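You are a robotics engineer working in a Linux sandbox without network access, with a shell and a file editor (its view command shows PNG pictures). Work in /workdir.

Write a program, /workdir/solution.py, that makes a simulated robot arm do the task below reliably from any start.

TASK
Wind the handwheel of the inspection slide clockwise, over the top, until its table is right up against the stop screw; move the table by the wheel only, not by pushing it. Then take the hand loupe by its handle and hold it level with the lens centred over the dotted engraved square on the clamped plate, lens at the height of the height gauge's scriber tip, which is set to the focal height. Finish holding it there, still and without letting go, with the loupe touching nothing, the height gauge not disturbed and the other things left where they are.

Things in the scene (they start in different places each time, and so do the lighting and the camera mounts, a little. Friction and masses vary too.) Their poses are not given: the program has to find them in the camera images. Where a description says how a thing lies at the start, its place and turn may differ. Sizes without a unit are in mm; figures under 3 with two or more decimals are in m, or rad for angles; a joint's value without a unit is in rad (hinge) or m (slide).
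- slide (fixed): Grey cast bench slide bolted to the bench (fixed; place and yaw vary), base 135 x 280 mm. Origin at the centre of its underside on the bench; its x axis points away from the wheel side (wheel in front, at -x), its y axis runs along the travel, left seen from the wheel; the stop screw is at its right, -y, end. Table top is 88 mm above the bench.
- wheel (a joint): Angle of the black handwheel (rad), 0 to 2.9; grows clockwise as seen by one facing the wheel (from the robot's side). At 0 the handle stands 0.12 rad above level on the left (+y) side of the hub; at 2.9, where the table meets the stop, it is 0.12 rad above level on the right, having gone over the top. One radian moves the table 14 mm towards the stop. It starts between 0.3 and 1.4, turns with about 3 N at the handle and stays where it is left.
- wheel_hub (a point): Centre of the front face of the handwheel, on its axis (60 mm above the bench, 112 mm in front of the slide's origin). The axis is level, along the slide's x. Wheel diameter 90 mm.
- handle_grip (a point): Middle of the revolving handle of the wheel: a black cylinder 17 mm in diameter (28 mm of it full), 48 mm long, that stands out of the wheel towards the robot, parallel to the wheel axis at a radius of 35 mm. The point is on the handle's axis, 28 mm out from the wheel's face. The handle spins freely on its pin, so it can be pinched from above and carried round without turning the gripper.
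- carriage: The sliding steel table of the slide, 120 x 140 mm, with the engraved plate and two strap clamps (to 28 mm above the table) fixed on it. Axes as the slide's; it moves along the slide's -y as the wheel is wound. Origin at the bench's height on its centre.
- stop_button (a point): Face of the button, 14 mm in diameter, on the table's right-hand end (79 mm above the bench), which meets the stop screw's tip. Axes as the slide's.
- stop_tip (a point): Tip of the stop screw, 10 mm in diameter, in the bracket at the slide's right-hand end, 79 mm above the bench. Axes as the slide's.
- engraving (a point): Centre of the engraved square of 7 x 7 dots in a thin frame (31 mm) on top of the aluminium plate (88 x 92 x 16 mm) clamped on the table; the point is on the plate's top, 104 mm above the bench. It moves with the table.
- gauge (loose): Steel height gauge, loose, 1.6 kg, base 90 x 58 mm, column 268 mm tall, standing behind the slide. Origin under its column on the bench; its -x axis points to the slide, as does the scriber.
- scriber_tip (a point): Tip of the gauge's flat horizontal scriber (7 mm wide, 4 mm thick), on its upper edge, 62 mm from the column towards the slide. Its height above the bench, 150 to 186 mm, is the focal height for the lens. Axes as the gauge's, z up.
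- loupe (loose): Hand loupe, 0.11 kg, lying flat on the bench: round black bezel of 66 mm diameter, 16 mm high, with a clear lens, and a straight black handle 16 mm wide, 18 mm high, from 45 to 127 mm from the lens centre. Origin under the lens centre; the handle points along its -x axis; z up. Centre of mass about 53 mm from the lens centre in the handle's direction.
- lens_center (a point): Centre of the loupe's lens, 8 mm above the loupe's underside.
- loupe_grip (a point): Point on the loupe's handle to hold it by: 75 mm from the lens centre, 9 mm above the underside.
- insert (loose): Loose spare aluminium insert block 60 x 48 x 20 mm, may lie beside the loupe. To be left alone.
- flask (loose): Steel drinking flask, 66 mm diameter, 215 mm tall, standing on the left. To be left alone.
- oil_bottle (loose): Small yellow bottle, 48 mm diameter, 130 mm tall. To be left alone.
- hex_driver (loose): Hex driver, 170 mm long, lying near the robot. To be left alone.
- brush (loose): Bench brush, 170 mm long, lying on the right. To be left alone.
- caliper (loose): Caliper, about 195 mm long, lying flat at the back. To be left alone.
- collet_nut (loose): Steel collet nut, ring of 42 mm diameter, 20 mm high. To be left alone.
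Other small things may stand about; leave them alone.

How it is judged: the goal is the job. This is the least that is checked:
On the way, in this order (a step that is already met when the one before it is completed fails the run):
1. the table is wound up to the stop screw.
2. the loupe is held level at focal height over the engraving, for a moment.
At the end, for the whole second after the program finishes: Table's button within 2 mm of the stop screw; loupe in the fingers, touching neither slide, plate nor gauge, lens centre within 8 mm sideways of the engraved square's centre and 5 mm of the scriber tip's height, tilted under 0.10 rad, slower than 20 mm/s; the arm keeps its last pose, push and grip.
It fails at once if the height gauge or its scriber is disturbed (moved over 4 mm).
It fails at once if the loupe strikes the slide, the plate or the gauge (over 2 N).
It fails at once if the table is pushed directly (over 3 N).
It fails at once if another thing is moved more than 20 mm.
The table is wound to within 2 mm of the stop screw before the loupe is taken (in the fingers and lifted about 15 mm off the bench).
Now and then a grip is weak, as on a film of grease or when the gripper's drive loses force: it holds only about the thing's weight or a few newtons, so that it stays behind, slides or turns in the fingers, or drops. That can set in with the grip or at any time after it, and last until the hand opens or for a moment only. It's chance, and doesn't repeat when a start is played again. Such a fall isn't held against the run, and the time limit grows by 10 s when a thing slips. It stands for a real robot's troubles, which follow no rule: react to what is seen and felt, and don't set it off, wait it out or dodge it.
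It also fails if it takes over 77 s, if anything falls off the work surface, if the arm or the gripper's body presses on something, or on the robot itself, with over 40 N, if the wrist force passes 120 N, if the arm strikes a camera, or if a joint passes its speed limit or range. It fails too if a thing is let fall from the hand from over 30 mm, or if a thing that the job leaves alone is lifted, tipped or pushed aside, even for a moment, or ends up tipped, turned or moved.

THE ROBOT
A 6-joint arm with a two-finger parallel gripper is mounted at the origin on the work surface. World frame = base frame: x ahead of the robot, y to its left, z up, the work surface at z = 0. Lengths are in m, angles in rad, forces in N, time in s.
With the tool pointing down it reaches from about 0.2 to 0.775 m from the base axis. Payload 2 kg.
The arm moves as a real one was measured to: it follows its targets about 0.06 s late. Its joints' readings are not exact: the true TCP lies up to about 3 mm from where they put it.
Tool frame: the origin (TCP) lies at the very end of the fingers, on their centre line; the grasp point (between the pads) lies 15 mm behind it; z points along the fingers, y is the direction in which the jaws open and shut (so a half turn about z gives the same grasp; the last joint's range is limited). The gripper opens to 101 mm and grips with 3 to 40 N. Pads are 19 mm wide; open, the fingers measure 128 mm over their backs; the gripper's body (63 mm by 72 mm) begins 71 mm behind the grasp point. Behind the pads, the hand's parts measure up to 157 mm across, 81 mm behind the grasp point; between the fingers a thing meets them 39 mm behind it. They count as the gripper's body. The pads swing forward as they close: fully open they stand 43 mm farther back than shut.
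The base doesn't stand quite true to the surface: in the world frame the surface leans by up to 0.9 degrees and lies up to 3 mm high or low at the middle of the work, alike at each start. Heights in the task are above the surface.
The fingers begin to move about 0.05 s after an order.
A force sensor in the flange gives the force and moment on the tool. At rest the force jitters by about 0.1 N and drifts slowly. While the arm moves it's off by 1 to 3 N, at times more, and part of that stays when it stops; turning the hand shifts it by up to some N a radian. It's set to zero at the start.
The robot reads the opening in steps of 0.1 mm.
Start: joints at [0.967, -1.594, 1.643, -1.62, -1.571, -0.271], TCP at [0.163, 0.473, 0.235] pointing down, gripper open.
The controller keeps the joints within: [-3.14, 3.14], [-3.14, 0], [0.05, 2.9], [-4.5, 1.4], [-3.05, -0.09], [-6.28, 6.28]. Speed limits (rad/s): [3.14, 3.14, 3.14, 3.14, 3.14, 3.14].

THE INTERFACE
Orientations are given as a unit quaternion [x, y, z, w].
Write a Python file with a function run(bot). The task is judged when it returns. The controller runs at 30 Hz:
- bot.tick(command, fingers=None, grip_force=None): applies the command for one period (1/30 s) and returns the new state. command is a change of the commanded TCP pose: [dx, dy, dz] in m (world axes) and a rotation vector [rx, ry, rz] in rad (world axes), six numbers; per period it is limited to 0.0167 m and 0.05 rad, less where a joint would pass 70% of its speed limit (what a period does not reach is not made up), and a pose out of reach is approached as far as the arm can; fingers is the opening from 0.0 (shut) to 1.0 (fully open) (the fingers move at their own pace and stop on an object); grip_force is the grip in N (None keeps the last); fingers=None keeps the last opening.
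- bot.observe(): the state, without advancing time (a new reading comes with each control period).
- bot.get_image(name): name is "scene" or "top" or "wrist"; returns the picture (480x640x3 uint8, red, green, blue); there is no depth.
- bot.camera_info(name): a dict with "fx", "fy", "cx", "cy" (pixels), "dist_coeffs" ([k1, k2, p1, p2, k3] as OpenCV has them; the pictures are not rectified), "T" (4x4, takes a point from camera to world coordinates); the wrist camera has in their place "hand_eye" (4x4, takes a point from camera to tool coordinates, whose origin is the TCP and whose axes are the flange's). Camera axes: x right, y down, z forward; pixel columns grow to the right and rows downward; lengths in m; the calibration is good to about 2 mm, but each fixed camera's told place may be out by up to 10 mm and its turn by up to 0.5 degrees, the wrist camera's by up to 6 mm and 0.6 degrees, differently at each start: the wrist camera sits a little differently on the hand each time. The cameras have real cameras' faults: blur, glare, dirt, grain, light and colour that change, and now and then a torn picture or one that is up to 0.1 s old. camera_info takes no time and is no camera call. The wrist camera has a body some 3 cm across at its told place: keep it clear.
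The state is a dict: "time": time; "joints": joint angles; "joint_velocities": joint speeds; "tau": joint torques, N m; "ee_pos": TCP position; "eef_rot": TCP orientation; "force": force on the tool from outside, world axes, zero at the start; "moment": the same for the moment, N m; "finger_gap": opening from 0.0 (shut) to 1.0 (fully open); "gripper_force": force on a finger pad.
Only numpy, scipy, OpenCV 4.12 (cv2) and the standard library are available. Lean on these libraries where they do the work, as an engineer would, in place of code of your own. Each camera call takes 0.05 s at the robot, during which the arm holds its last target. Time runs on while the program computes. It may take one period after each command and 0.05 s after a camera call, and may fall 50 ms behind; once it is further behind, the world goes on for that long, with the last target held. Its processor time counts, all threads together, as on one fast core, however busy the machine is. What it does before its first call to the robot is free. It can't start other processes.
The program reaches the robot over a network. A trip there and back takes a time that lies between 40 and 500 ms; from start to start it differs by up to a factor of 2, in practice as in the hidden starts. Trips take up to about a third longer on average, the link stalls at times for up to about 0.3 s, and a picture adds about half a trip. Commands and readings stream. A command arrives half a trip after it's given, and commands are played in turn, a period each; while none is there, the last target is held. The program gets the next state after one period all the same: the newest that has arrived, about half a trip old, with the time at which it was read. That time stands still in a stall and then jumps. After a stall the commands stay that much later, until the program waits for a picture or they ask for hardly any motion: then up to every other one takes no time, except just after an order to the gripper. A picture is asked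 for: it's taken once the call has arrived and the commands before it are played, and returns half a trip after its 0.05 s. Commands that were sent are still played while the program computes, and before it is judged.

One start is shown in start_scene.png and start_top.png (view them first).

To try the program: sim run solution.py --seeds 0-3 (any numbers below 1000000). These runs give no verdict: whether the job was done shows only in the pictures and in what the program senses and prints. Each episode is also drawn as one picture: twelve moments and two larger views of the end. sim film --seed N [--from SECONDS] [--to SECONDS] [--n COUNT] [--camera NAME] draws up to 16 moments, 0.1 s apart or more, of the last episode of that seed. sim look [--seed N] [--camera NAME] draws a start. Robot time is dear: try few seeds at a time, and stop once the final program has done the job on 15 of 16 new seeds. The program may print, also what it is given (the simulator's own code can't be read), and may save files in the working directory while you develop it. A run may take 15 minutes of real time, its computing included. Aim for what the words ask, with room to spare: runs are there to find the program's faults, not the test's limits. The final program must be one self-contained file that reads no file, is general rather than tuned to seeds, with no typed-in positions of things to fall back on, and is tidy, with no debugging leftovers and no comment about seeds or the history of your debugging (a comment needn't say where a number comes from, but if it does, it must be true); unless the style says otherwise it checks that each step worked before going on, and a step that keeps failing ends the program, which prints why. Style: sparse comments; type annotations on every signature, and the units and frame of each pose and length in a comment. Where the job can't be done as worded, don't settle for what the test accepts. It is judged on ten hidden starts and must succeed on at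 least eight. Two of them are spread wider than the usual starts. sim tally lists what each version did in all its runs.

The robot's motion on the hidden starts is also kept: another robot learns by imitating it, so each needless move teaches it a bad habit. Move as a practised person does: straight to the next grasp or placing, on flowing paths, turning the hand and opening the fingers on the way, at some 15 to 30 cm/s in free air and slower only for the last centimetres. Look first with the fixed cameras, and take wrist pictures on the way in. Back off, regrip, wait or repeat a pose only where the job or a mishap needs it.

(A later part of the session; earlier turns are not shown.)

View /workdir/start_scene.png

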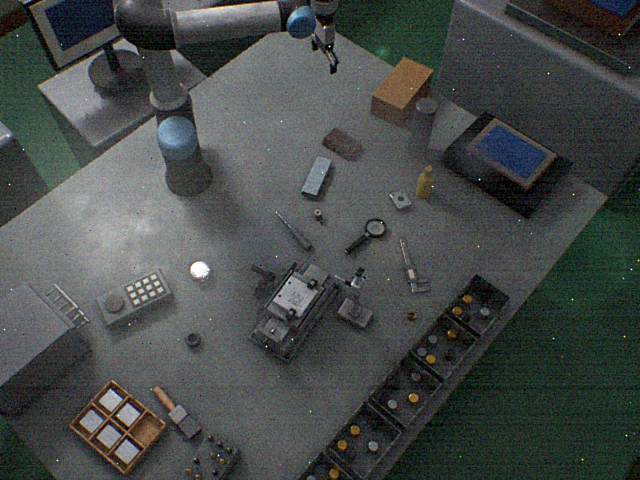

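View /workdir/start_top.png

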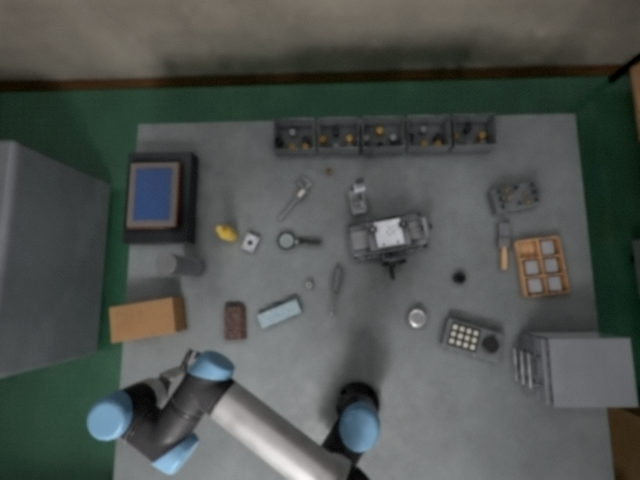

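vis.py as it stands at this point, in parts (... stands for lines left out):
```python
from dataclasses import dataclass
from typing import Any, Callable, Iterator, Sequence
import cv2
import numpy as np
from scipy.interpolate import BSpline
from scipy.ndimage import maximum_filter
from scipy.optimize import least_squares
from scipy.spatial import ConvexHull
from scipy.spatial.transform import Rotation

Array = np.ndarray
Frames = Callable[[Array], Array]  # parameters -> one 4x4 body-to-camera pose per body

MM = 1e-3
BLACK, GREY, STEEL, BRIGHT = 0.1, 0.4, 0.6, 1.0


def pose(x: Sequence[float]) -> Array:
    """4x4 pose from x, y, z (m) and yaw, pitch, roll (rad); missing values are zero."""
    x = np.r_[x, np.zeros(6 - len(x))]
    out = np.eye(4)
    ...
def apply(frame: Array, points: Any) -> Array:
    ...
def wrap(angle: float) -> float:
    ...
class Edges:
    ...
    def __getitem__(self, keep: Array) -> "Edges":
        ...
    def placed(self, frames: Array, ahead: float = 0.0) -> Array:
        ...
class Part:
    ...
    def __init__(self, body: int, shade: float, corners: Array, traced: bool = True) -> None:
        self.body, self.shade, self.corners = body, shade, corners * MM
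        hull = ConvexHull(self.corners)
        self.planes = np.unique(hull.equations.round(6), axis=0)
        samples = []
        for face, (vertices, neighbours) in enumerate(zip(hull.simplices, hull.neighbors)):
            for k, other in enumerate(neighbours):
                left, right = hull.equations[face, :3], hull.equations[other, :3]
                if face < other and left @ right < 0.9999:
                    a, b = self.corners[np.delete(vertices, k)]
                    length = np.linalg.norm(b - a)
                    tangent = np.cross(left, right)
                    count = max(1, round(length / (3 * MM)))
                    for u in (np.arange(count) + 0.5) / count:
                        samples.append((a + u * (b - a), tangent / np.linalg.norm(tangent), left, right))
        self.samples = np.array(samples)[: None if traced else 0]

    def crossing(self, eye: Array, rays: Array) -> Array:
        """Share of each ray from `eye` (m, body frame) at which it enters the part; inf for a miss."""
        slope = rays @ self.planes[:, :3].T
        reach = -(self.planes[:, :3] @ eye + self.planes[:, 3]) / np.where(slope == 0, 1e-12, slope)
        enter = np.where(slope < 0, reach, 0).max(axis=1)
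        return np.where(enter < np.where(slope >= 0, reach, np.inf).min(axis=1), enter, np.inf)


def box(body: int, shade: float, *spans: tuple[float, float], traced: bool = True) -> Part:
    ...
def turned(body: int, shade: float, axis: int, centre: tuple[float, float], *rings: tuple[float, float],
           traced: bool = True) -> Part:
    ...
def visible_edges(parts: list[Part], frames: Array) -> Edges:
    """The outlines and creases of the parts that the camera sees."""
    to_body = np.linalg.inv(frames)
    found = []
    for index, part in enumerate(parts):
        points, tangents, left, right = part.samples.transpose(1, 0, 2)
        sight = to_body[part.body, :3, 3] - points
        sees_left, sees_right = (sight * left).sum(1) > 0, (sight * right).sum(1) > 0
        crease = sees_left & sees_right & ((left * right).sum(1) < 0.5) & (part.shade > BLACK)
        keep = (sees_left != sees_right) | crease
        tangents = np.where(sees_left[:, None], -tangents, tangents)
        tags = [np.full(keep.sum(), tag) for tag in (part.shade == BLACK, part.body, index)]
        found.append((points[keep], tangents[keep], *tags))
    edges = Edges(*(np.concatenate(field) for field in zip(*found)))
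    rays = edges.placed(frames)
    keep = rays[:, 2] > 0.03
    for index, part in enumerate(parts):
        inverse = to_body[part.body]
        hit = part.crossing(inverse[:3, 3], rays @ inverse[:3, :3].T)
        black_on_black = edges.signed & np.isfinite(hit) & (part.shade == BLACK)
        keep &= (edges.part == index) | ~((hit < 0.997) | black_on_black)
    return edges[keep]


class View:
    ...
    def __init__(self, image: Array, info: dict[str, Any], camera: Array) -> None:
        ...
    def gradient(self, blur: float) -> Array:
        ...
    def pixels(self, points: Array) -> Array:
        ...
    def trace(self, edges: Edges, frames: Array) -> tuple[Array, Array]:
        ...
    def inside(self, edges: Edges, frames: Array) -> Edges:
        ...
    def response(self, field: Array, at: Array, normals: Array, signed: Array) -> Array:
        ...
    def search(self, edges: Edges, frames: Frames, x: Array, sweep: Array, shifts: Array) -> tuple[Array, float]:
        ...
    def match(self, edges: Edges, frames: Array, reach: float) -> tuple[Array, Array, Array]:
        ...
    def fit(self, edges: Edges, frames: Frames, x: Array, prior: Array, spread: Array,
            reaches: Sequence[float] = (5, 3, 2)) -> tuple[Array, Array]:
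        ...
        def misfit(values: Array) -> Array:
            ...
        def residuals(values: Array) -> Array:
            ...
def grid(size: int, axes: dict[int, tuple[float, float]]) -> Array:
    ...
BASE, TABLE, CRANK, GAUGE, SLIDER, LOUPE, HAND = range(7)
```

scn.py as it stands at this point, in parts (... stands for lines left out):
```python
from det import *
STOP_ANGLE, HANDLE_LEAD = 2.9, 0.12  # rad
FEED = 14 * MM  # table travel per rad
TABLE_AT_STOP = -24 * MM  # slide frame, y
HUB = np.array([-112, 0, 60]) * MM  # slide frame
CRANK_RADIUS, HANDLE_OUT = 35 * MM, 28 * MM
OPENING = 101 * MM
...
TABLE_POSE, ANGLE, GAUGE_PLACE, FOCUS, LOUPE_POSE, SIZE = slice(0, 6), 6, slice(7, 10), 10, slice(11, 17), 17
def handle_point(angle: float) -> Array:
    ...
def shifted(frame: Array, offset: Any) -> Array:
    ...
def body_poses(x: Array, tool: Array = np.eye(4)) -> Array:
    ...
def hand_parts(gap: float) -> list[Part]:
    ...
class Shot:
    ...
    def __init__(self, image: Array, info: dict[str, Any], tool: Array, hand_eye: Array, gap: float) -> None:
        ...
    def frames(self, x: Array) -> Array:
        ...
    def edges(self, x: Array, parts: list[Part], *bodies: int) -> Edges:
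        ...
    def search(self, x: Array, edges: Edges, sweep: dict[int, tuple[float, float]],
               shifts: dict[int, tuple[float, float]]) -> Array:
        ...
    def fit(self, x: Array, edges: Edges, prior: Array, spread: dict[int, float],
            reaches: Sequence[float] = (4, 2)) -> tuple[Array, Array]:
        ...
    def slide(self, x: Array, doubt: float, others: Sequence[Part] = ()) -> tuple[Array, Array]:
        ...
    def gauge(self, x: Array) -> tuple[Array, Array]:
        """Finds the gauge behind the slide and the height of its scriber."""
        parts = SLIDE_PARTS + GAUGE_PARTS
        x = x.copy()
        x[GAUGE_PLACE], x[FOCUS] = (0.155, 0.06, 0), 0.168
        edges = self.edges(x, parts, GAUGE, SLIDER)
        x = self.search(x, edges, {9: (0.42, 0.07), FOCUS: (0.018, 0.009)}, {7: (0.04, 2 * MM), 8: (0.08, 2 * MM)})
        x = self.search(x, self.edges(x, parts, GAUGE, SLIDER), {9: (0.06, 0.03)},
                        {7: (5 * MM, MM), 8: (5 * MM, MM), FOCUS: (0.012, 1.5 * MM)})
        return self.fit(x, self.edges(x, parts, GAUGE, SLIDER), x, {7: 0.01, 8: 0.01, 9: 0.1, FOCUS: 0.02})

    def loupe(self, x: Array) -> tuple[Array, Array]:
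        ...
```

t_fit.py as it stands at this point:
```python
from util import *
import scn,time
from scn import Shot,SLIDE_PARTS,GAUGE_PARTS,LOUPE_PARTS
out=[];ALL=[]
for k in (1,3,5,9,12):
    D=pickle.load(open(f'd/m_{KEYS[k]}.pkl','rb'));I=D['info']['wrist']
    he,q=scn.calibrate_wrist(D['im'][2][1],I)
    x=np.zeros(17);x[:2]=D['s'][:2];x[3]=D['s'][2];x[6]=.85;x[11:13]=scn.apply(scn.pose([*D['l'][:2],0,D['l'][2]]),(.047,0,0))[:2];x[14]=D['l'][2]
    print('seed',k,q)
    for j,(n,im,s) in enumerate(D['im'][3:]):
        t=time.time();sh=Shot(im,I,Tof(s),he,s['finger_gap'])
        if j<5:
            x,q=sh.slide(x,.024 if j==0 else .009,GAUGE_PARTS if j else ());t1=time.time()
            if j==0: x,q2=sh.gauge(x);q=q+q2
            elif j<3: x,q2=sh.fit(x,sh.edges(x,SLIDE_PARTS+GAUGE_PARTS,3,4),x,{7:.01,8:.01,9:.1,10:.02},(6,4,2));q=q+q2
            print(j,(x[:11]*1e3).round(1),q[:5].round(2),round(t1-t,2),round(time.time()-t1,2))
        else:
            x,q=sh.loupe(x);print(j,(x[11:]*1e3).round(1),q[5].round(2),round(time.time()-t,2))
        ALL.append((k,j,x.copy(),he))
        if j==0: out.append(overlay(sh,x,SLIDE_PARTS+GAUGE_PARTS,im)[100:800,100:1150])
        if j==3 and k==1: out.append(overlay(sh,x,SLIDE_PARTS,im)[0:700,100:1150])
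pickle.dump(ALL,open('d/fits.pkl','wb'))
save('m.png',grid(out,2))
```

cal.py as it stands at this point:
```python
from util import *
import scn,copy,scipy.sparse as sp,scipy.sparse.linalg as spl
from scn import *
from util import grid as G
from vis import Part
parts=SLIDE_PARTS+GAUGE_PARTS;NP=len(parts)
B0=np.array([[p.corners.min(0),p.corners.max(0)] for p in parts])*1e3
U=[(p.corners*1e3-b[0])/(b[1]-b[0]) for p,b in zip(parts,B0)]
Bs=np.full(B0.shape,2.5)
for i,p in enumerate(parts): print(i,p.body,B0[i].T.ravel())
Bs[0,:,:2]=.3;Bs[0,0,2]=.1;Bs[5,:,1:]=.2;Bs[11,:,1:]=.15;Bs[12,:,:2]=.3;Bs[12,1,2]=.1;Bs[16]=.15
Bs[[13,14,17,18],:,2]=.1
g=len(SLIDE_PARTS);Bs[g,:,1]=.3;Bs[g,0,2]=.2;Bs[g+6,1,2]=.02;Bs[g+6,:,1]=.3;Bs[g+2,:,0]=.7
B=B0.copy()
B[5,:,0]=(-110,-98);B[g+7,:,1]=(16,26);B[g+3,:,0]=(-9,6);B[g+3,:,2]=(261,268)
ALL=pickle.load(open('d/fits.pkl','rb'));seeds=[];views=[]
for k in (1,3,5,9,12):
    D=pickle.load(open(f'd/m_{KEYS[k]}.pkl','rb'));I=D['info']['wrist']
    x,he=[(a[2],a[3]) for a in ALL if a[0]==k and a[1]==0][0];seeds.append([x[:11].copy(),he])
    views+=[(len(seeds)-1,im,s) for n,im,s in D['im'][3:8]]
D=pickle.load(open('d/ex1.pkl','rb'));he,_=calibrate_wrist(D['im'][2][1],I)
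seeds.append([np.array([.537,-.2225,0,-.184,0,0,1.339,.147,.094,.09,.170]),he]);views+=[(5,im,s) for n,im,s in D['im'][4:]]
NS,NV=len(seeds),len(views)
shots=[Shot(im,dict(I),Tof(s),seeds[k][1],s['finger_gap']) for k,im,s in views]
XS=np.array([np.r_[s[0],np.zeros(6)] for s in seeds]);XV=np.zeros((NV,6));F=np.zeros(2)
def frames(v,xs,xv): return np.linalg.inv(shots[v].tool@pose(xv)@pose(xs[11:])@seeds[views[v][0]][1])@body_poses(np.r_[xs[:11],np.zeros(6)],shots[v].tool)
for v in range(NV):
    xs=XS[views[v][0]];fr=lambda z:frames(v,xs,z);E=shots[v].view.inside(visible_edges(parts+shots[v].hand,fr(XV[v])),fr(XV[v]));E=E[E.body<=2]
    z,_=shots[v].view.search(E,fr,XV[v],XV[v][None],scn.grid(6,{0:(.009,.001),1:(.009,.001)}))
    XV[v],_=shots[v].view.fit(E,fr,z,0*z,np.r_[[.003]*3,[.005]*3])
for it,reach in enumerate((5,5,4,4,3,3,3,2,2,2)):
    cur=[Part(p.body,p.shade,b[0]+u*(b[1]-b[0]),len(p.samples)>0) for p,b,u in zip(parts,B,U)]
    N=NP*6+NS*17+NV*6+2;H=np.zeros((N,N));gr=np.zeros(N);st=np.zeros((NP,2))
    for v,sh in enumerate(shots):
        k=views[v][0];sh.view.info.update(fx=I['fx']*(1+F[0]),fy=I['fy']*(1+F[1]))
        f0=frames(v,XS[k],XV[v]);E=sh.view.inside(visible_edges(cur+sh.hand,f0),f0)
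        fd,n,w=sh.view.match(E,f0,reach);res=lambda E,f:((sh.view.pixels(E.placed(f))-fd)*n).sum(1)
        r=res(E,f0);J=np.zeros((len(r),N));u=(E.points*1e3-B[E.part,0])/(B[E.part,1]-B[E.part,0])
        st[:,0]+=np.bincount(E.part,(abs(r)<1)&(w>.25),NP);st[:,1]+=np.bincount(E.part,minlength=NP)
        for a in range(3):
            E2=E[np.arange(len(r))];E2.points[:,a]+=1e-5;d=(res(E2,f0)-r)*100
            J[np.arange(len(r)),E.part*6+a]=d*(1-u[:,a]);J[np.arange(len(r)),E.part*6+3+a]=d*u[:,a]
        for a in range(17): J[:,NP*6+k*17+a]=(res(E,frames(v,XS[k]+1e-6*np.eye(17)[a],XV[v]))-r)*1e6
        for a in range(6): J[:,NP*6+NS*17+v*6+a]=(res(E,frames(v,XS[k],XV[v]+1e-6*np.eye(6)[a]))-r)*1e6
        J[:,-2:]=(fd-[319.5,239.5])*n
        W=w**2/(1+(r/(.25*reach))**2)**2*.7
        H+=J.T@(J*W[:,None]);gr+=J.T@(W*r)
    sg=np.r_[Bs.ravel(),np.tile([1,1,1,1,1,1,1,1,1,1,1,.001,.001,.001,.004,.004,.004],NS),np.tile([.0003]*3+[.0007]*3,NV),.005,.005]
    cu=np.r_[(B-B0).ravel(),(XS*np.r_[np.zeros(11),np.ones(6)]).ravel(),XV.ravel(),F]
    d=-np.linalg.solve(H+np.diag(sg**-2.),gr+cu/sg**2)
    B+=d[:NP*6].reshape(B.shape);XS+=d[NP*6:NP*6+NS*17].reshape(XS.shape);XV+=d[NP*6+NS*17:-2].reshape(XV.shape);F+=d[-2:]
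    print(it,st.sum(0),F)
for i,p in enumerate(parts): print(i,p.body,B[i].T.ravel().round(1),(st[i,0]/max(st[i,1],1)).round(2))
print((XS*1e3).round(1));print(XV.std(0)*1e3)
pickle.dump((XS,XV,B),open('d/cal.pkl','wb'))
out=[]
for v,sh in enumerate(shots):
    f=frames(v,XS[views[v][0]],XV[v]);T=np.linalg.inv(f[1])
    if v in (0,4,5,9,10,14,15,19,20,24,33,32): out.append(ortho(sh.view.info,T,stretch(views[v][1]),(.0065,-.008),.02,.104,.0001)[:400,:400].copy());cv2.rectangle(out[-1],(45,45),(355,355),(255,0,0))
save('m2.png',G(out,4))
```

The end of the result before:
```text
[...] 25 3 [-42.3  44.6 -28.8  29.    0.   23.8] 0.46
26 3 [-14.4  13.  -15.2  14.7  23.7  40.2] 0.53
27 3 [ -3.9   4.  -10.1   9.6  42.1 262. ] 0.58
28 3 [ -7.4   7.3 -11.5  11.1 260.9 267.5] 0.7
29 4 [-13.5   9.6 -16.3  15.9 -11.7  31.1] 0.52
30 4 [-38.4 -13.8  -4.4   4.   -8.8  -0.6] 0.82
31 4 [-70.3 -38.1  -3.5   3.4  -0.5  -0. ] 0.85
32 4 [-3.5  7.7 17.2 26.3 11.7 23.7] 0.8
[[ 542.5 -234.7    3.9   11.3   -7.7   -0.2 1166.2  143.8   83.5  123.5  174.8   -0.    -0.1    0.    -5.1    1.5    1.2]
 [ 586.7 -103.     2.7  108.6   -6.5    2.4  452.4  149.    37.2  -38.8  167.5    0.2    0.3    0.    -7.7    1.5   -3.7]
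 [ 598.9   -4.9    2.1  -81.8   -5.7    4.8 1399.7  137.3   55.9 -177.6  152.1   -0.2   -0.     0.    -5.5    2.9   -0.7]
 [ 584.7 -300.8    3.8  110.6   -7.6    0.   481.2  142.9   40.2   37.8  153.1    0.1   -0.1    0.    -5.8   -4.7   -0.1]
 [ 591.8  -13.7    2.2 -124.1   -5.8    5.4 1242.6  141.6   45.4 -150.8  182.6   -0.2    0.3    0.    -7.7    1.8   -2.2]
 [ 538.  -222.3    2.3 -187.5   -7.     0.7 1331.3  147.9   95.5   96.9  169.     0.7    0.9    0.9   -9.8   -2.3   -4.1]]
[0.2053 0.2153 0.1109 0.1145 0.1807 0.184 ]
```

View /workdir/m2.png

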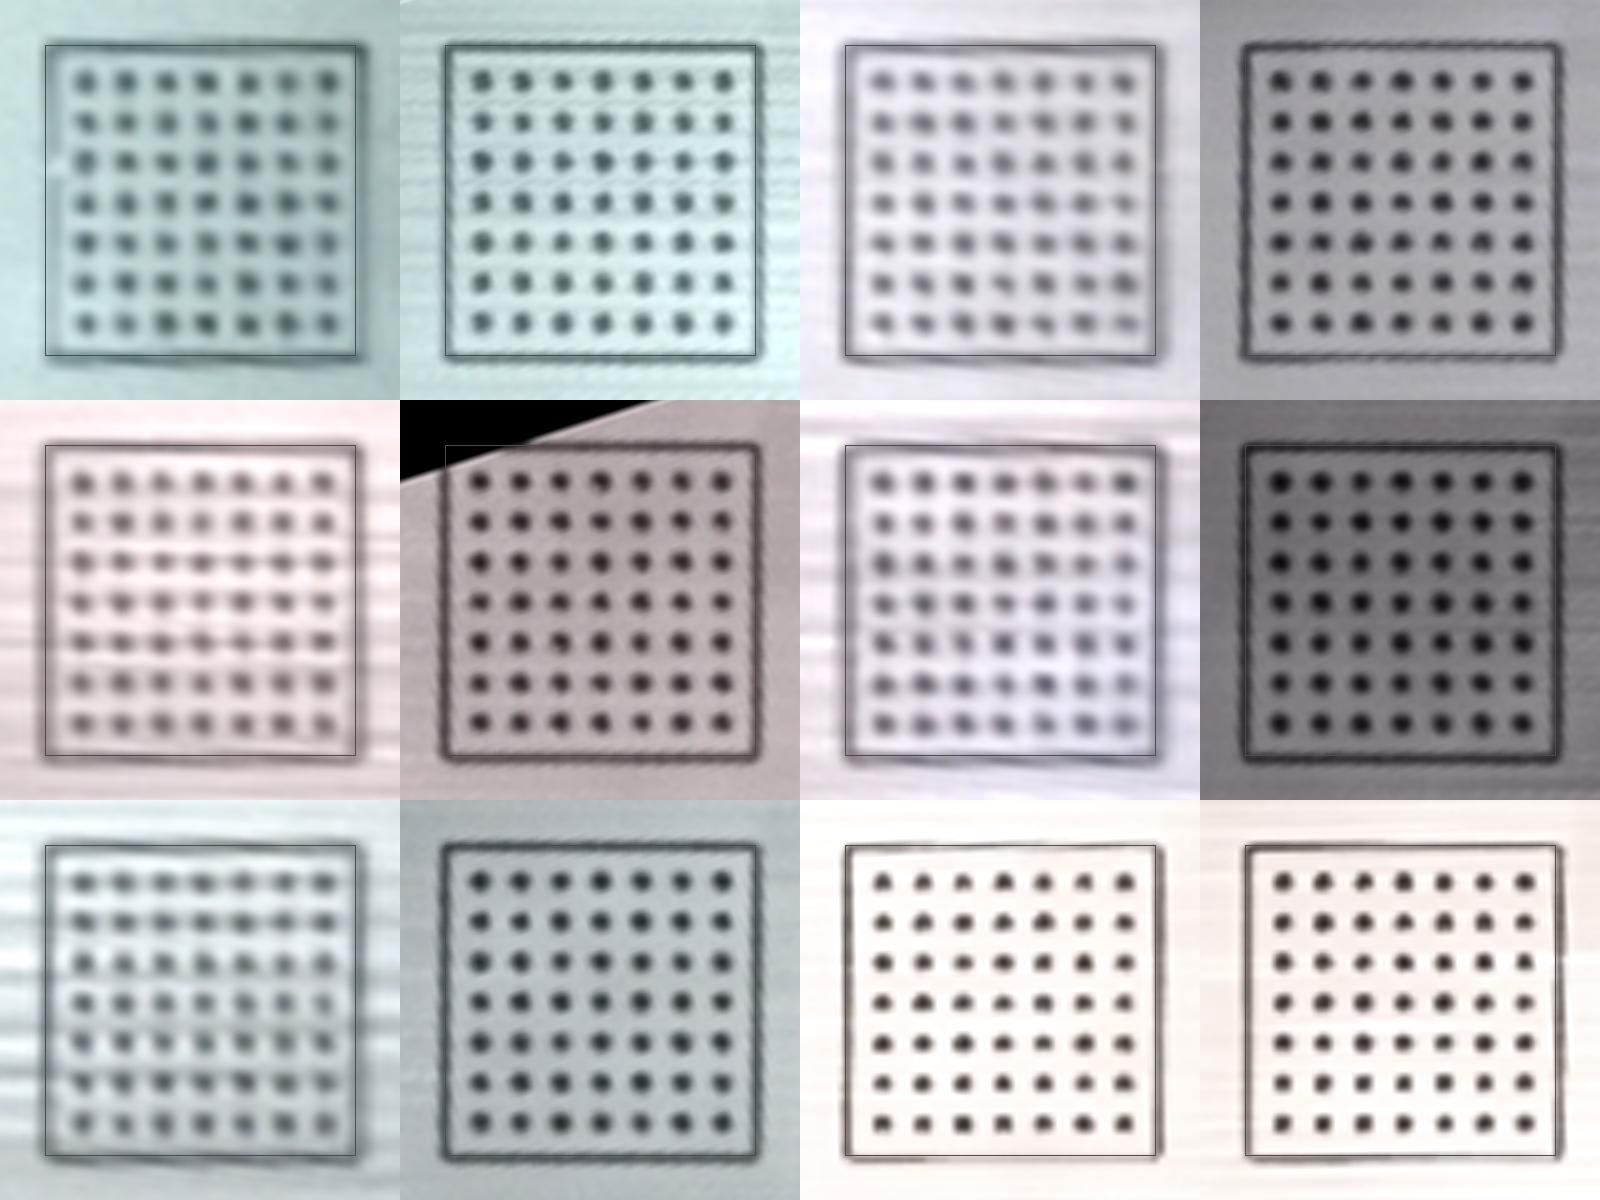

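```bash
cd /workdir; cat > mod.py <<'E'
from vis import *
SLIDE_PARTS = [
    box(BASE, GREY, (-67.5, 67.5), (-140, 140), (0, 9.7)),
    box(BASE, GREY, (-51.7, 51.7), (-130.3, 130.3), (11, 49)),
    box(BASE, STEEL, (-30.9, 30.9), (-120, 131.2), (62, 63.2)),
    box(BASE, GREY, (-33.8, 33.8), (-132, -119.3), (48, 92)),
    box(BASE, BLACK, (-85, -62), (-27, 27), (12, 70), traced=False),
    turned(BASE, BLACK, 0, (0, 60), (-109.5, 44.8), (-97.2, 44.8)),
    turned(BASE, BLACK, 1, (0, 79.3), (-150, 8.8), (-143, 8.8)),
    *(turned(BASE, BLACK, 2, (x, y), (11, 6), (18, 6)) for x in (-58.2, 58.2) for y in (-128.8, 128.8)),
    turned(CRANK, BLACK, 0, (0, 0), (-20.2, 5.9), (-14.4, 8.4), (12.7, 8.4), (24.3, 6.4)),
    box(TABLE, STEEL, (-59.6, 59.6), (-69.6, 69.6), (66.5, 88)),
    *(box(TABLE, BLACK, (49.9 * s, 56.6 * s), (-70.7, 70.7), (88, 88.3)) for s in (-1, 1)),
    box(TABLE, BLACK, (-68, -60.1), (-95.4, 95.4), (73.8, 85.3)),
    box(TABLE, BRIGHT, (-44, 44), (-46, 46), (88, 104)),
    *(turned(TABLE, BLACK, 2, (-36, y), (104, 3.8), (104.2, 3.8)) for y in (-24.1, 24.1)),
    *(box(TABLE, BLACK, (11.5, 29), (37.9 * s, 67.5 * s), (104.5, 110.6)) for s in (-1, 1)),
    *(box(TABLE, BLACK, (11.5, 29), (61 * s, 67.5 * s), (88, 104.5), traced=False) for s in (-1, 1)),
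    *(turned(TABLE, STEEL, 2, (20.2, 53.2 * s), (115.3, 5.8), (115.5, 5.8)) for s in (-1, 1)),
]
GAUGE_PARTS = [
    box(GAUGE, STEEL, (-42.3, 44.6), (-29, 29), (0, 23.8)),
    box(GAUGE, STEEL, (-14.4, 13), (-15, 15), (23.8, 40.2)),
    box(GAUGE, STEEL, (-4, 4), (-9.9, 9.9), (40.2, 261)),
    box(GAUGE, BLACK, (-7.4, 7.4), (-11.3, 11.3), (261, 267.5)),
    box(SLIDER, STEEL, (-13.5, 9.6), (-16.1, 16.1), (-11.7, 31.1)),
    box(SLIDER, BLACK, (-38.3, -13.6), (-4.2, 4.2), (-8.8, -0.4)),
    box(SLIDER, STEEL, (-70.3, -38.3), (-3.5, 3.5), (-0.5, 0)),
    turned(SLIDER, BLACK, 1, (2.1, 17.7), (17.2, 5.8), (26.3, 5.8)),
]
LOUPE_PARTS = [
    turned(LOUPE, BLACK, 2, (0, 0), (0, 33), (16, 33)),
    turned(LOUPE, STEEL, 2, (0, 0), (15, 25), (16.1, 25), traced=False),
    box(LOUPE, STEEL, (-45, -33), (-6, 6), (3, 15), traced=False),
    box(LOUPE, BLACK, (-127, -45), (-8, 8), (0, 18)),
]
E
python3 - <<'E'
s=open('vis.py').read()
a=s.index('        slope = rays @');b=s.index('def box(')
s=s[:a]+'''        out = np.full(len(rays), np.inf)
        aim = self.centre - eye
        near = aim @ aim - (rays @ aim) ** 2 / np.einsum("ni,ni->n", rays, rays) < self.radius**2
        slope = self.planes[:, :3] @ rays[near].T
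        reach = -(self.planes @ np.r_[eye, 1])[:, None] / np.where(slope == 0, 1e-12, slope)
        enter = np.where(slope < 0, reach, 0).max(axis=0)
        out[near] = np.where(enter < np.where(slope >= 0, reach, np.inf).min(axis=0), enter, np.inf)
        return out


'''+s[b:]
s=s.replace('''        hull = ConvexHull(self.corners)
''','''        self.centre = self.corners.mean(axis=0)
        self.radius = np.linalg.norm(self.corners - self.centre, axis=1).max()
        hull = ConvexHull(self.corners)
''')
s=s.replace("        for face, (vertices, neighbours) in enumerate(zip(hull.simplices, hull.neighbors)):","        for face, (vertices, neighbours) in enumerate(zip(hull.simplices, hull.neighbors) if traced else ()):").replace("np.array(samples)[: None if traced else 0]","np.reshape(samples, (-1, 4, 3))")
open('vis.py','w').write(s)
s=open('scn.py').read()
a=s.index('        x[GAUGE_PLACE], x[FOCUS] =');b=s.index('        return self.fit(x, self.edges(x, parts, GAUGE, SLIDER)')
s=s[:a]+'''        x[GAUGE_PLACE], x[FOCUS] = (0.145, 0.06, 0), 0.168
        x = self.search(x, self.edges(x, parts, GAUGE), {9: (0.36, 0.09)}, {7: (0.027, 1.5 * MM), 8: (0.075, 1.5 * MM)})
        x = self.search(x, self.edges(x, parts, GAUGE, SLIDER), {9: (0.09, 0.03)},
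                        {7: (2 * MM, MM), 8: (2 * MM, MM), FOCUS: (0.024, 1.5 * MM)})
'''+s[b:]
open('scn.py','w').write(s)
s=open('t_fit.py').read()
s=s.replace("print(j,(x[:11]*1e3).round(1)","print(j,((x[:11]-XS[kk,:11])*1e3).round(1)").replace("for k in (1,3,5,9,12):","XS=pickle.load(open('d/cal.pkl','rb'))[0]\nfor kk,k in enumerate((1,3,5,9,12)):").replace("pickle.dump(ALL","#")
s=s.replace("if j==0: out.append(overlay(sh,x,SLIDE_PARTS+GAUGE_PARTS,im)[100:800,100:1150])","if j==5: out.append(overlay(sh,x,LOUPE_PARTS,im,3)[:1000,730:1130])").replace("if j==3 and","if 0 and").replace("grid(out,2)","grid(out,5)")
open('t_fit.py','w').write(s)
E
OPENCV_FOR_THREADS_NUM=1 python3 t_fit.py
```

View /workdir/m.png

```text
seed 1 0.7833333333333333
0 [ 0.2 -1.4 -2.8 -5.1 -2.1 -0.8  7.5  0.4 -0.2 -1.2 -1. ] [0.69 0.87 0.95 0.58 0.67] 0.19 0.24
1 [-2.4 -0.2 -3.2 -5.7  3.5 -0.1  6.3 -0.   0.2  0.2  0.1] [0.67 0.83 0.72 0.57 0.69] 0.15 0.03
2 [-1.2  2.5 -3.3 -5.1  4.6  7.  -2.3  0.3  0.7 -0.   0. ] [0.76 0.81 0.9  0.62 0.84] 0.15 0.03
3 [-0.7 -1.3 -0.7 -6.5  0.9  0.5 -5.4  0.3  0.7 -0.   0. ] [0.59 0.62 0.96 0.   0.  ] 0.14 0.0
4 [-0.9 -1.  -2.2 -4.8  2.4 -0.1 -8.4  0.3  0.7 -0.   0. ] [0.69 0.77 0.95 0.   0.  ] 0.15 0.0
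5 [563.  365.2  -0.9 881.6   0.    0. ] 0.47 0.14
seed 3 0.9583333333333334
0 [-2.1 -2.  -3.2 -7.8  5.5 -0.1 -9.2  0.5 -0.2 -1.4 -0.7] [0.57 0.89 0.98 0.54 0.77] 0.18 0.23
1 [-3.9  1.3 -4.1 -7.9  6.5  4.1 -4.5  0.5  0.4  2.1  2.1] [0.68 0.83 0.94 0.63 0.73] 0.14 0.04
2 [-0.1  2.9 -4.  -8.2  1.8  2.6 -3.2  0.4  0.8  5.8 -0.8] [0.73 0.77 1.   0.54 0.75] 0.14 0.03
3 [-0.9 -0.9 -1.4 -9.2  2.9  1.3  1.8  0.4  0.8  5.8 -0.8] [0.71 0.86 0.93 0.   0.  ] 0.14 0.0
4 [-1.4 -0.2 -2.3 -7.6  4.5  0.5 -2.5  0.4  0.8  5.8 -0.8] [0.71 0.8  0.95 0.   0.  ] 0.14 0.0
5 [ 469.1  374.6   -1.8 5456.4    0.     0. ] 0.6 0.11
seed 5 0.8833333333333333
0 [-1.2 -1.9 -3.4 -5.4  2.5 -1.7 -3.9  0.6 -0.  -0.1 -0.8] [0.5  0.85 0.93 0.54 0.8 ] 0.19 0.23
1 [-3.1  0.2 -3.6 -4.7  6.7 -1.   9.5  0.6 -0.5 -4.7  4.1] [0.59 0.84 0.12 0.53 0.67] 0.13 0.04
2 [-0.8  2.3 -3.2 -6.5  5.6  1.8  4.1  0.5  1.6 -2.2 -3.8] [0.6  0.81 0.98 0.56 0.63] 0.14 0.05
3 [-1.  -1.2 -1.7 -6.8  5.  -2.   8.5  0.5  1.6 -2.2 -3.8] [0.54 0.78 0.98 0.   0.  ] 0.13 0.0
4 [-1.1 -0.5 -2.4 -5.2  5.2 -0.9  2.1  0.5  1.6 -2.2 -3.8] [0.7  0.92 0.91 0.   0.  ] 0.13 0.0
5 [ 524.1  296.    -3.7 3476.5    0.     0. ] 0.71 0.11
seed 9 0.9166666666666666
0 [-0.3  0.1 -3.5 -5.7 -0.6  4.5  6.1 -1.8  3.6  1.2  7.3] [0.6  0.89 0.83 0.4  0.82] 0.18 0.4
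1 [-0.8  0.5 -4.  -5.9 -1.7  1.8  1.5 -2.   3.9  1.3  5.6] [0.59 0.87 1.   0.53 0.82] 0.13 0.03
2 [-0.3  0.5 -2.9 -6.3  0.7 -1.2 -4.2 -1.6  4.1  3.2  5.9] [0.73 0.82 0.92 0.5  0.74] 0.13 0.03
3 [-0.2 -1.5 -0.5 -6.5 -2.  -2.9  4.  -1.6  4.1  3.2  5.9] [0.68 0.8  0.95 0.   0.  ] 0.13 0.0
4 [ 0.3 -0.6 -1.4 -5.2 -2.8 -0.4 -0.4 -1.6  4.1  3.2  5.9] [0.71 0.94 0.97 0.   0.  ] 0.12 0.0
5 [ 433.4  443.8   -0.7 2180.5    0.     0. ] 0.33 0.11
seed 12 0.8666666666666667
0 [-2.3 -1.2 -3.1 -7.5  5.2 -0.8  4.5  0.3 -0.6 -1.6 -0.7] [0.65 0.85 0.98 0.55 0.72] 0.18 0.22
1 [-2.8  1.7 -3.5 -6.9  6.   1.2  8.1 -0.2 -0.1 -0.7 -0.1] [0.65 0.85 0.75 0.63 0.73] 0.13 0.04
2 [ 0.2  2.4 -3.1 -7.8  2.5  1.7 -2.   0.   0.2 -6.3 -0.9] [0.77 0.85 0.95 0.57 0.68] 0.13 0.03
3 [-1.1 -0.8 -2.  -8.3  4.7  0.7 -0.6  0.   0.2 -6.3 -0.9] [0.67 0.83 0.91 0.   0.  ] 0.13 0.0
4 [-0.9  0.1 -2.3 -7.4  4.   1.1 -2.3  0.   0.2 -6.3 -0.9] [0.78 0.92 0.95 0.   0.  ] 0.13 0.0
5 [ 411.8  475.6   -1.3 2804.9    0.     0. ] 0.5 0.11
```

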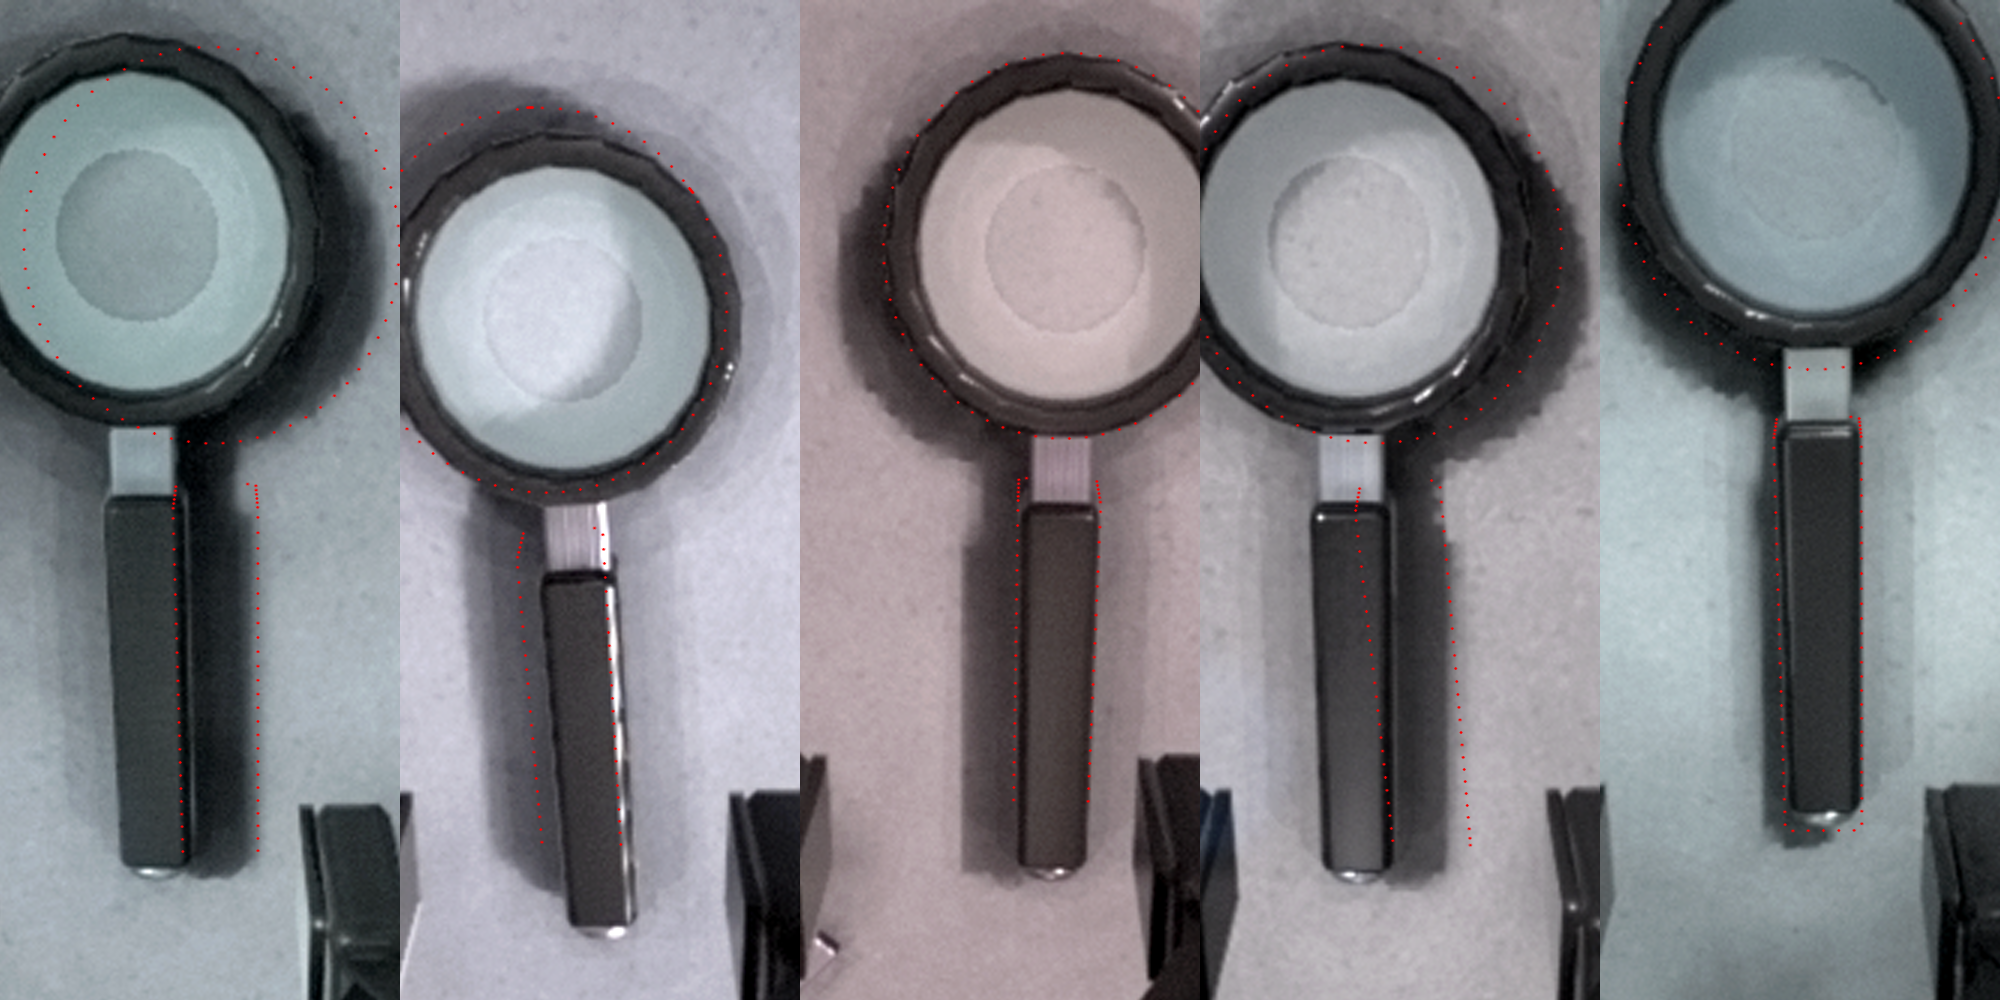

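```bash
cd /workdir; python3 - <<'E'
s=open('vis.py').read()
s=s.replace("BLACK, GREY, STEEL, BRIGHT = 0.1, 0.4, 0.6, 1.0","BLACK, GREY, INLAY, STEEL, BRIGHT = 0.1, 0.4, 0.55, 0.6, 1.0  # shades; an inlay is lighter than all around it")
s=s.replace("""        tangents = np.where(sees_left[:, None], -tangents, tangents)
        tags = [np.full(keep.sum(), tag) for tag in (part.shade == BLACK, part.body, index)]""","""        tangents = np.where((sees_left != (part.shade == INLAY))[:, None], -tangents, tangents)
        tags = [np.full(keep.sum(), tag) for tag in (part.shade in (BLACK, INLAY), part.body, index)]""")
s=s.replace("& (part.shade > BLACK)","& (part.shade not in (BLACK, INLAY))")
s=s.replace("black_on_black = edges.signed & np","black_on_black = black & np").replace("    keep = rays[:, 2] > 0.03\n","    keep = rays[:, 2] > 0.03\n    black = np.array([part.shade == BLACK for part in parts])[edges.part]\n")
open('vis.py','w').write(s)
s=open('mod.py').read()
s=s[:s.index('LOUPE_PARTS')]+'''LOUPE_PARTS = [
    turned(LOUPE, BLACK, 2, (0, 0), (2, 32.8), (13, 32.8)),
    turned(LOUPE, INLAY, 2, (0, 0), (12.9, 26.5), (13.1, 26.5)),
    box(LOUPE, INLAY, (-45.5, -33), (-6, 6), (14.9, 15.1)),
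    box(LOUPE, BLACK, (-127, -47), (-7.8, 7.8), (1, 17)),
]
'''
open('mod.py','w').write(s)
s=open('t_fit.py').read()
s=s.replace("#(ALL","pickle.dump(ALL").replace("#,open","pickle.dump(ALL,open")
open('t_fit.py','w').write(s)
s=open('cal.py').read()
s=s.replace("B[5,:,0]=(-110,-98);B[g+7,:,1]=(16,26);B[g+3,:,0]=(-9,6);B[g+3,:,2]=(261,268)\n","").replace("for i,p in enumerate(parts): print(i,p.body,B0[i].T.ravel())\n","").replace("Bs[g+6,1,2]=.02","Bs[g+6,:,2]=.02").replace("2.5)\n","1.)\n",1)
s=s.replace("F=np.zeros(2)","F=np.zeros(NS+3)").replace("NV*6+2;","NV*6+NS+3;").replace("fx=I['fx']*(1+F[0]),fy=I['fy']*(1+F[1])","fx=I['fx']*(1+F[k]),fy=I['fy']*(1+F[k]),cx=319.5+F[NS],cy=239.5+F[NS+1],dist_coeffs=I['dist_coeffs']+[F[NS+2],0,0,0,0]")
s=s.replace("J[:,-2:]=(fd-[319.5,239.5])*n","q=fd-[319.5,239.5];J[:,-NS-3+k]=(q*n).sum(1);J[:,-3:-1]=n;J[:,-1]=(q*n).sum(1)*(q*q).sum(1)/433**2").replace(",.005,.005]",",[.01]*NS,2,2,.02]").replace(":-2].reshape",":-NS-3].reshape").replace("F+=d[-2:]","F+=d[-NS-3:]")
open('cal.py','w').write(s)
E
export OPENCV_FOR_THREADS_NUM=1; tail -3 t_fit.py; python3 t_fit.py | grep "^5"; python3 cal.py
```

View /workdir/m.png

```text
        if 0 and k==1: out.append(overlay(sh,x,SLIDE_PARTS,im)[0:700,100:1150])
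pickle.dump(ALL,open('d/fits.pkl','wb'))
save('m.png',grid(out,5))
5 [554.4 375.7  -1.3 879.4   0.    0. ] 0.64 0.15
5 [ 464.5  374.6   -2.4 5460.5    0.     0. ] 0.76 0.12
5 [ 523.5  295.8   -1.2 3477.6    0.     0. ] 0.78 0.11
5 [ 428.8  442.5   -1.2 2086.3    0.     0. ] 0.67 0.11
5 [ 408.8  476.8   -1.2 2804.9    0.     0. ] 0.84 0.16
0 [31255. 47880.] [-0.007  -0.0093 -0.0083 -0.0084 -0.0071 -0.0036 -0.1236 -0.0515 -0.0011]
1 [32407. 47887.] [-0.0074 -0.0102 -0.0091 -0.0089 -0.0079 -0.004  -0.2046 -0.0407 -0.0014]
2 [33623. 47844.] [-0.0075 -0.0104 -0.0093 -0.0089 -0.0081 -0.0039 -0.2693  0.0039 -0.0016]
3 [33686. 47893.] [-0.0075 -0.0104 -0.0093 -0.0088 -0.008  -0.0038 -0.2904  0.0246 -0.0018]
4 [34615. 47862.] [-0.0077 -0.0105 -0.0093 -0.0087 -0.008  -0.0035 -0.3481  0.1012 -0.002 ]
5 [34684. 47916.] [-0.0076 -0.0103 -0.0091 -0.0085 -0.0079 -0.0033 -0.3674  0.1384 -0.0022]
6 [34726. 47923.] [-0.0076 -0.0103 -0.009  -0.0084 -0.0078 -0.0032 -0.3783  0.1527 -0.0023]
7 [35135. 47894.] [-0.0076 -0.0104 -0.009  -0.0082 -0.0077 -0.0028 -0.4653  0.2285 -0.0025]
8 [35016. 47894.] [-0.0074 -0.0103 -0.0088 -0.008  -0.0075 -0.0025 -0.5031  0.2627 -0.0026]
9 [34950. 47912.] [-0.0073 -0.0102 -0.0087 -0.0078 -0.0074 -0.0025 -0.5185  0.2758 -0.0027]
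0 0 [ -67.5   67.3 -140.   140.1    0.     9.8] 0.47
1 0 [ -51.8   50.8 -130.2  130.3   11.    49.4] 0.53
2 0 [ -31.    30.8 -120.   131.2   62.6   63.1] 0.9
3 0 [ -34.    33.4 -131.7 -119.2   48.    92. ] 0.59
4 0 [-85. -62. -27.  27.  12.  70.] 0.0
5 0 [-109.5  -97.1  -44.6   44.5   15.2  104.7] 0.85
6 0 [  -8.5    9.  -149.8 -142.9   70.5   88.2] 0.9
7 0 [ -64.1  -51.9 -134.9 -123.    11.4   18.3] 0.9
8 0 [-63.9 -52.  122.8 134.6  11.4  18. ] 0.87
9 0 [  52.6   64.4 -134.8 -123.    11.4   18. ] 0.88
10 0 [ 52.3  64.1 122.4 134.6  10.9  17.8] 0.78
11 2 [-20.2  24.3  -8.2   8.2  -8.4   8.4] 0.93
12 1 [-59.5  59.5 -69.2  69.5  66.4  88. ] 0.71
13 1 [-56.4 -49.6 -70.7  70.6  88.   88.3] 0.95
14 1 [ 50.2  56.6 -70.7  70.7  88.   88.3] 0.98
15 1 [-68.  -60.1 -95.4  95.3  73.8  85.3] 0.88
16 1 [-43.9  43.9 -45.9  45.9  88.  103.9] 0.79
17 1 [-39.8 -32.2 -28.1 -20.5 104.  104.2] 1.0
18 1 [-39.8 -32.2  20.3  27.8 104.  104.2] 1.0
19 1 [ 11.6  29.1 -67.6 -37.9 104.7 110.6] 0.79
20 1 [ 11.5  28.9  37.8  67.4 104.5 110.5] 0.87
21 1 [ 11.5  29.  -67.5 -61.   88.  104.5] 0.0
22 1 [ 11.5  29.   61.   67.5  88.  104.5] 0.0
23 1 [ 14.4  25.9 -59.  -47.5 115.3 115.4] 1.0
24 1 [ 14.3  26.   47.4  58.9 115.3 115.3] 0.99
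25 3 [-42.1  44.6 -28.8  28.9   0.   23.8] 0.47
26 3 [-14.4  12.9 -15.2  14.7  23.8  40. ] 0.57
27 3 [ -3.8   3.9 -10.1   9.7  40.2 261. ] 0.61
28 3 [ -7.4   7.3 -11.4  11.1 260.6 267.1] 0.83
29 4 [-13.5   9.6 -16.2  15.9 -11.8  31. ] 0.59
30 4 [-38.4 -13.8  -4.3   4.1  -8.6  -0.5] 0.88
31 4 [-70.3 -38.2  -3.4   3.5  -0.5  -0. ] 0.95
32 4 [-3.5  7.7 17.1 26.4 12.1 23.8] 0.9
[[ 542.5 -234.7    4.    11.2   -7.6   -0.1 1166.4  143.8   83.5  122.7  174.5   -0.    -0.3    0.    -4.7    0.5    2.4]
 [ 586.7 -103.     3.7  108.5   -6.5    2.1  453.9  148.9   37.2  -38.9  167.2   -0.2    0.1    0.    -7.4    0.2   -2.7]
 [ 598.9   -4.9    2.7  -81.8   -5.4    4.8 1399.3  137.2   55.9 -177.6  151.9   -0.5   -0.3    0.    -5.2    1.6    0.3]
 [ 584.8 -300.8    4.1  110.7   -7.9    0.4  481.6  141.1   43.8   40.2  159.6   -0.1   -0.3    0.    -5.6   -5.4    1.2]
 [ 591.8  -13.7    2.4 -124.2   -5.3    5.4 1242.6  141.5   45.3 -151.1  182.3   -0.2    0.1    0.    -7.4    0.7   -1.2]
 [ 538.  -222.3    1.6 -188.    -6.2    0.2 1329.5  147.7   95.4   94.6  169.2    1.1    0.7    0.3   -9.1   -2.4   -2.9]]
[0.2007 0.2176 0.1158 0.1195 0.1737 0.188 ]
```

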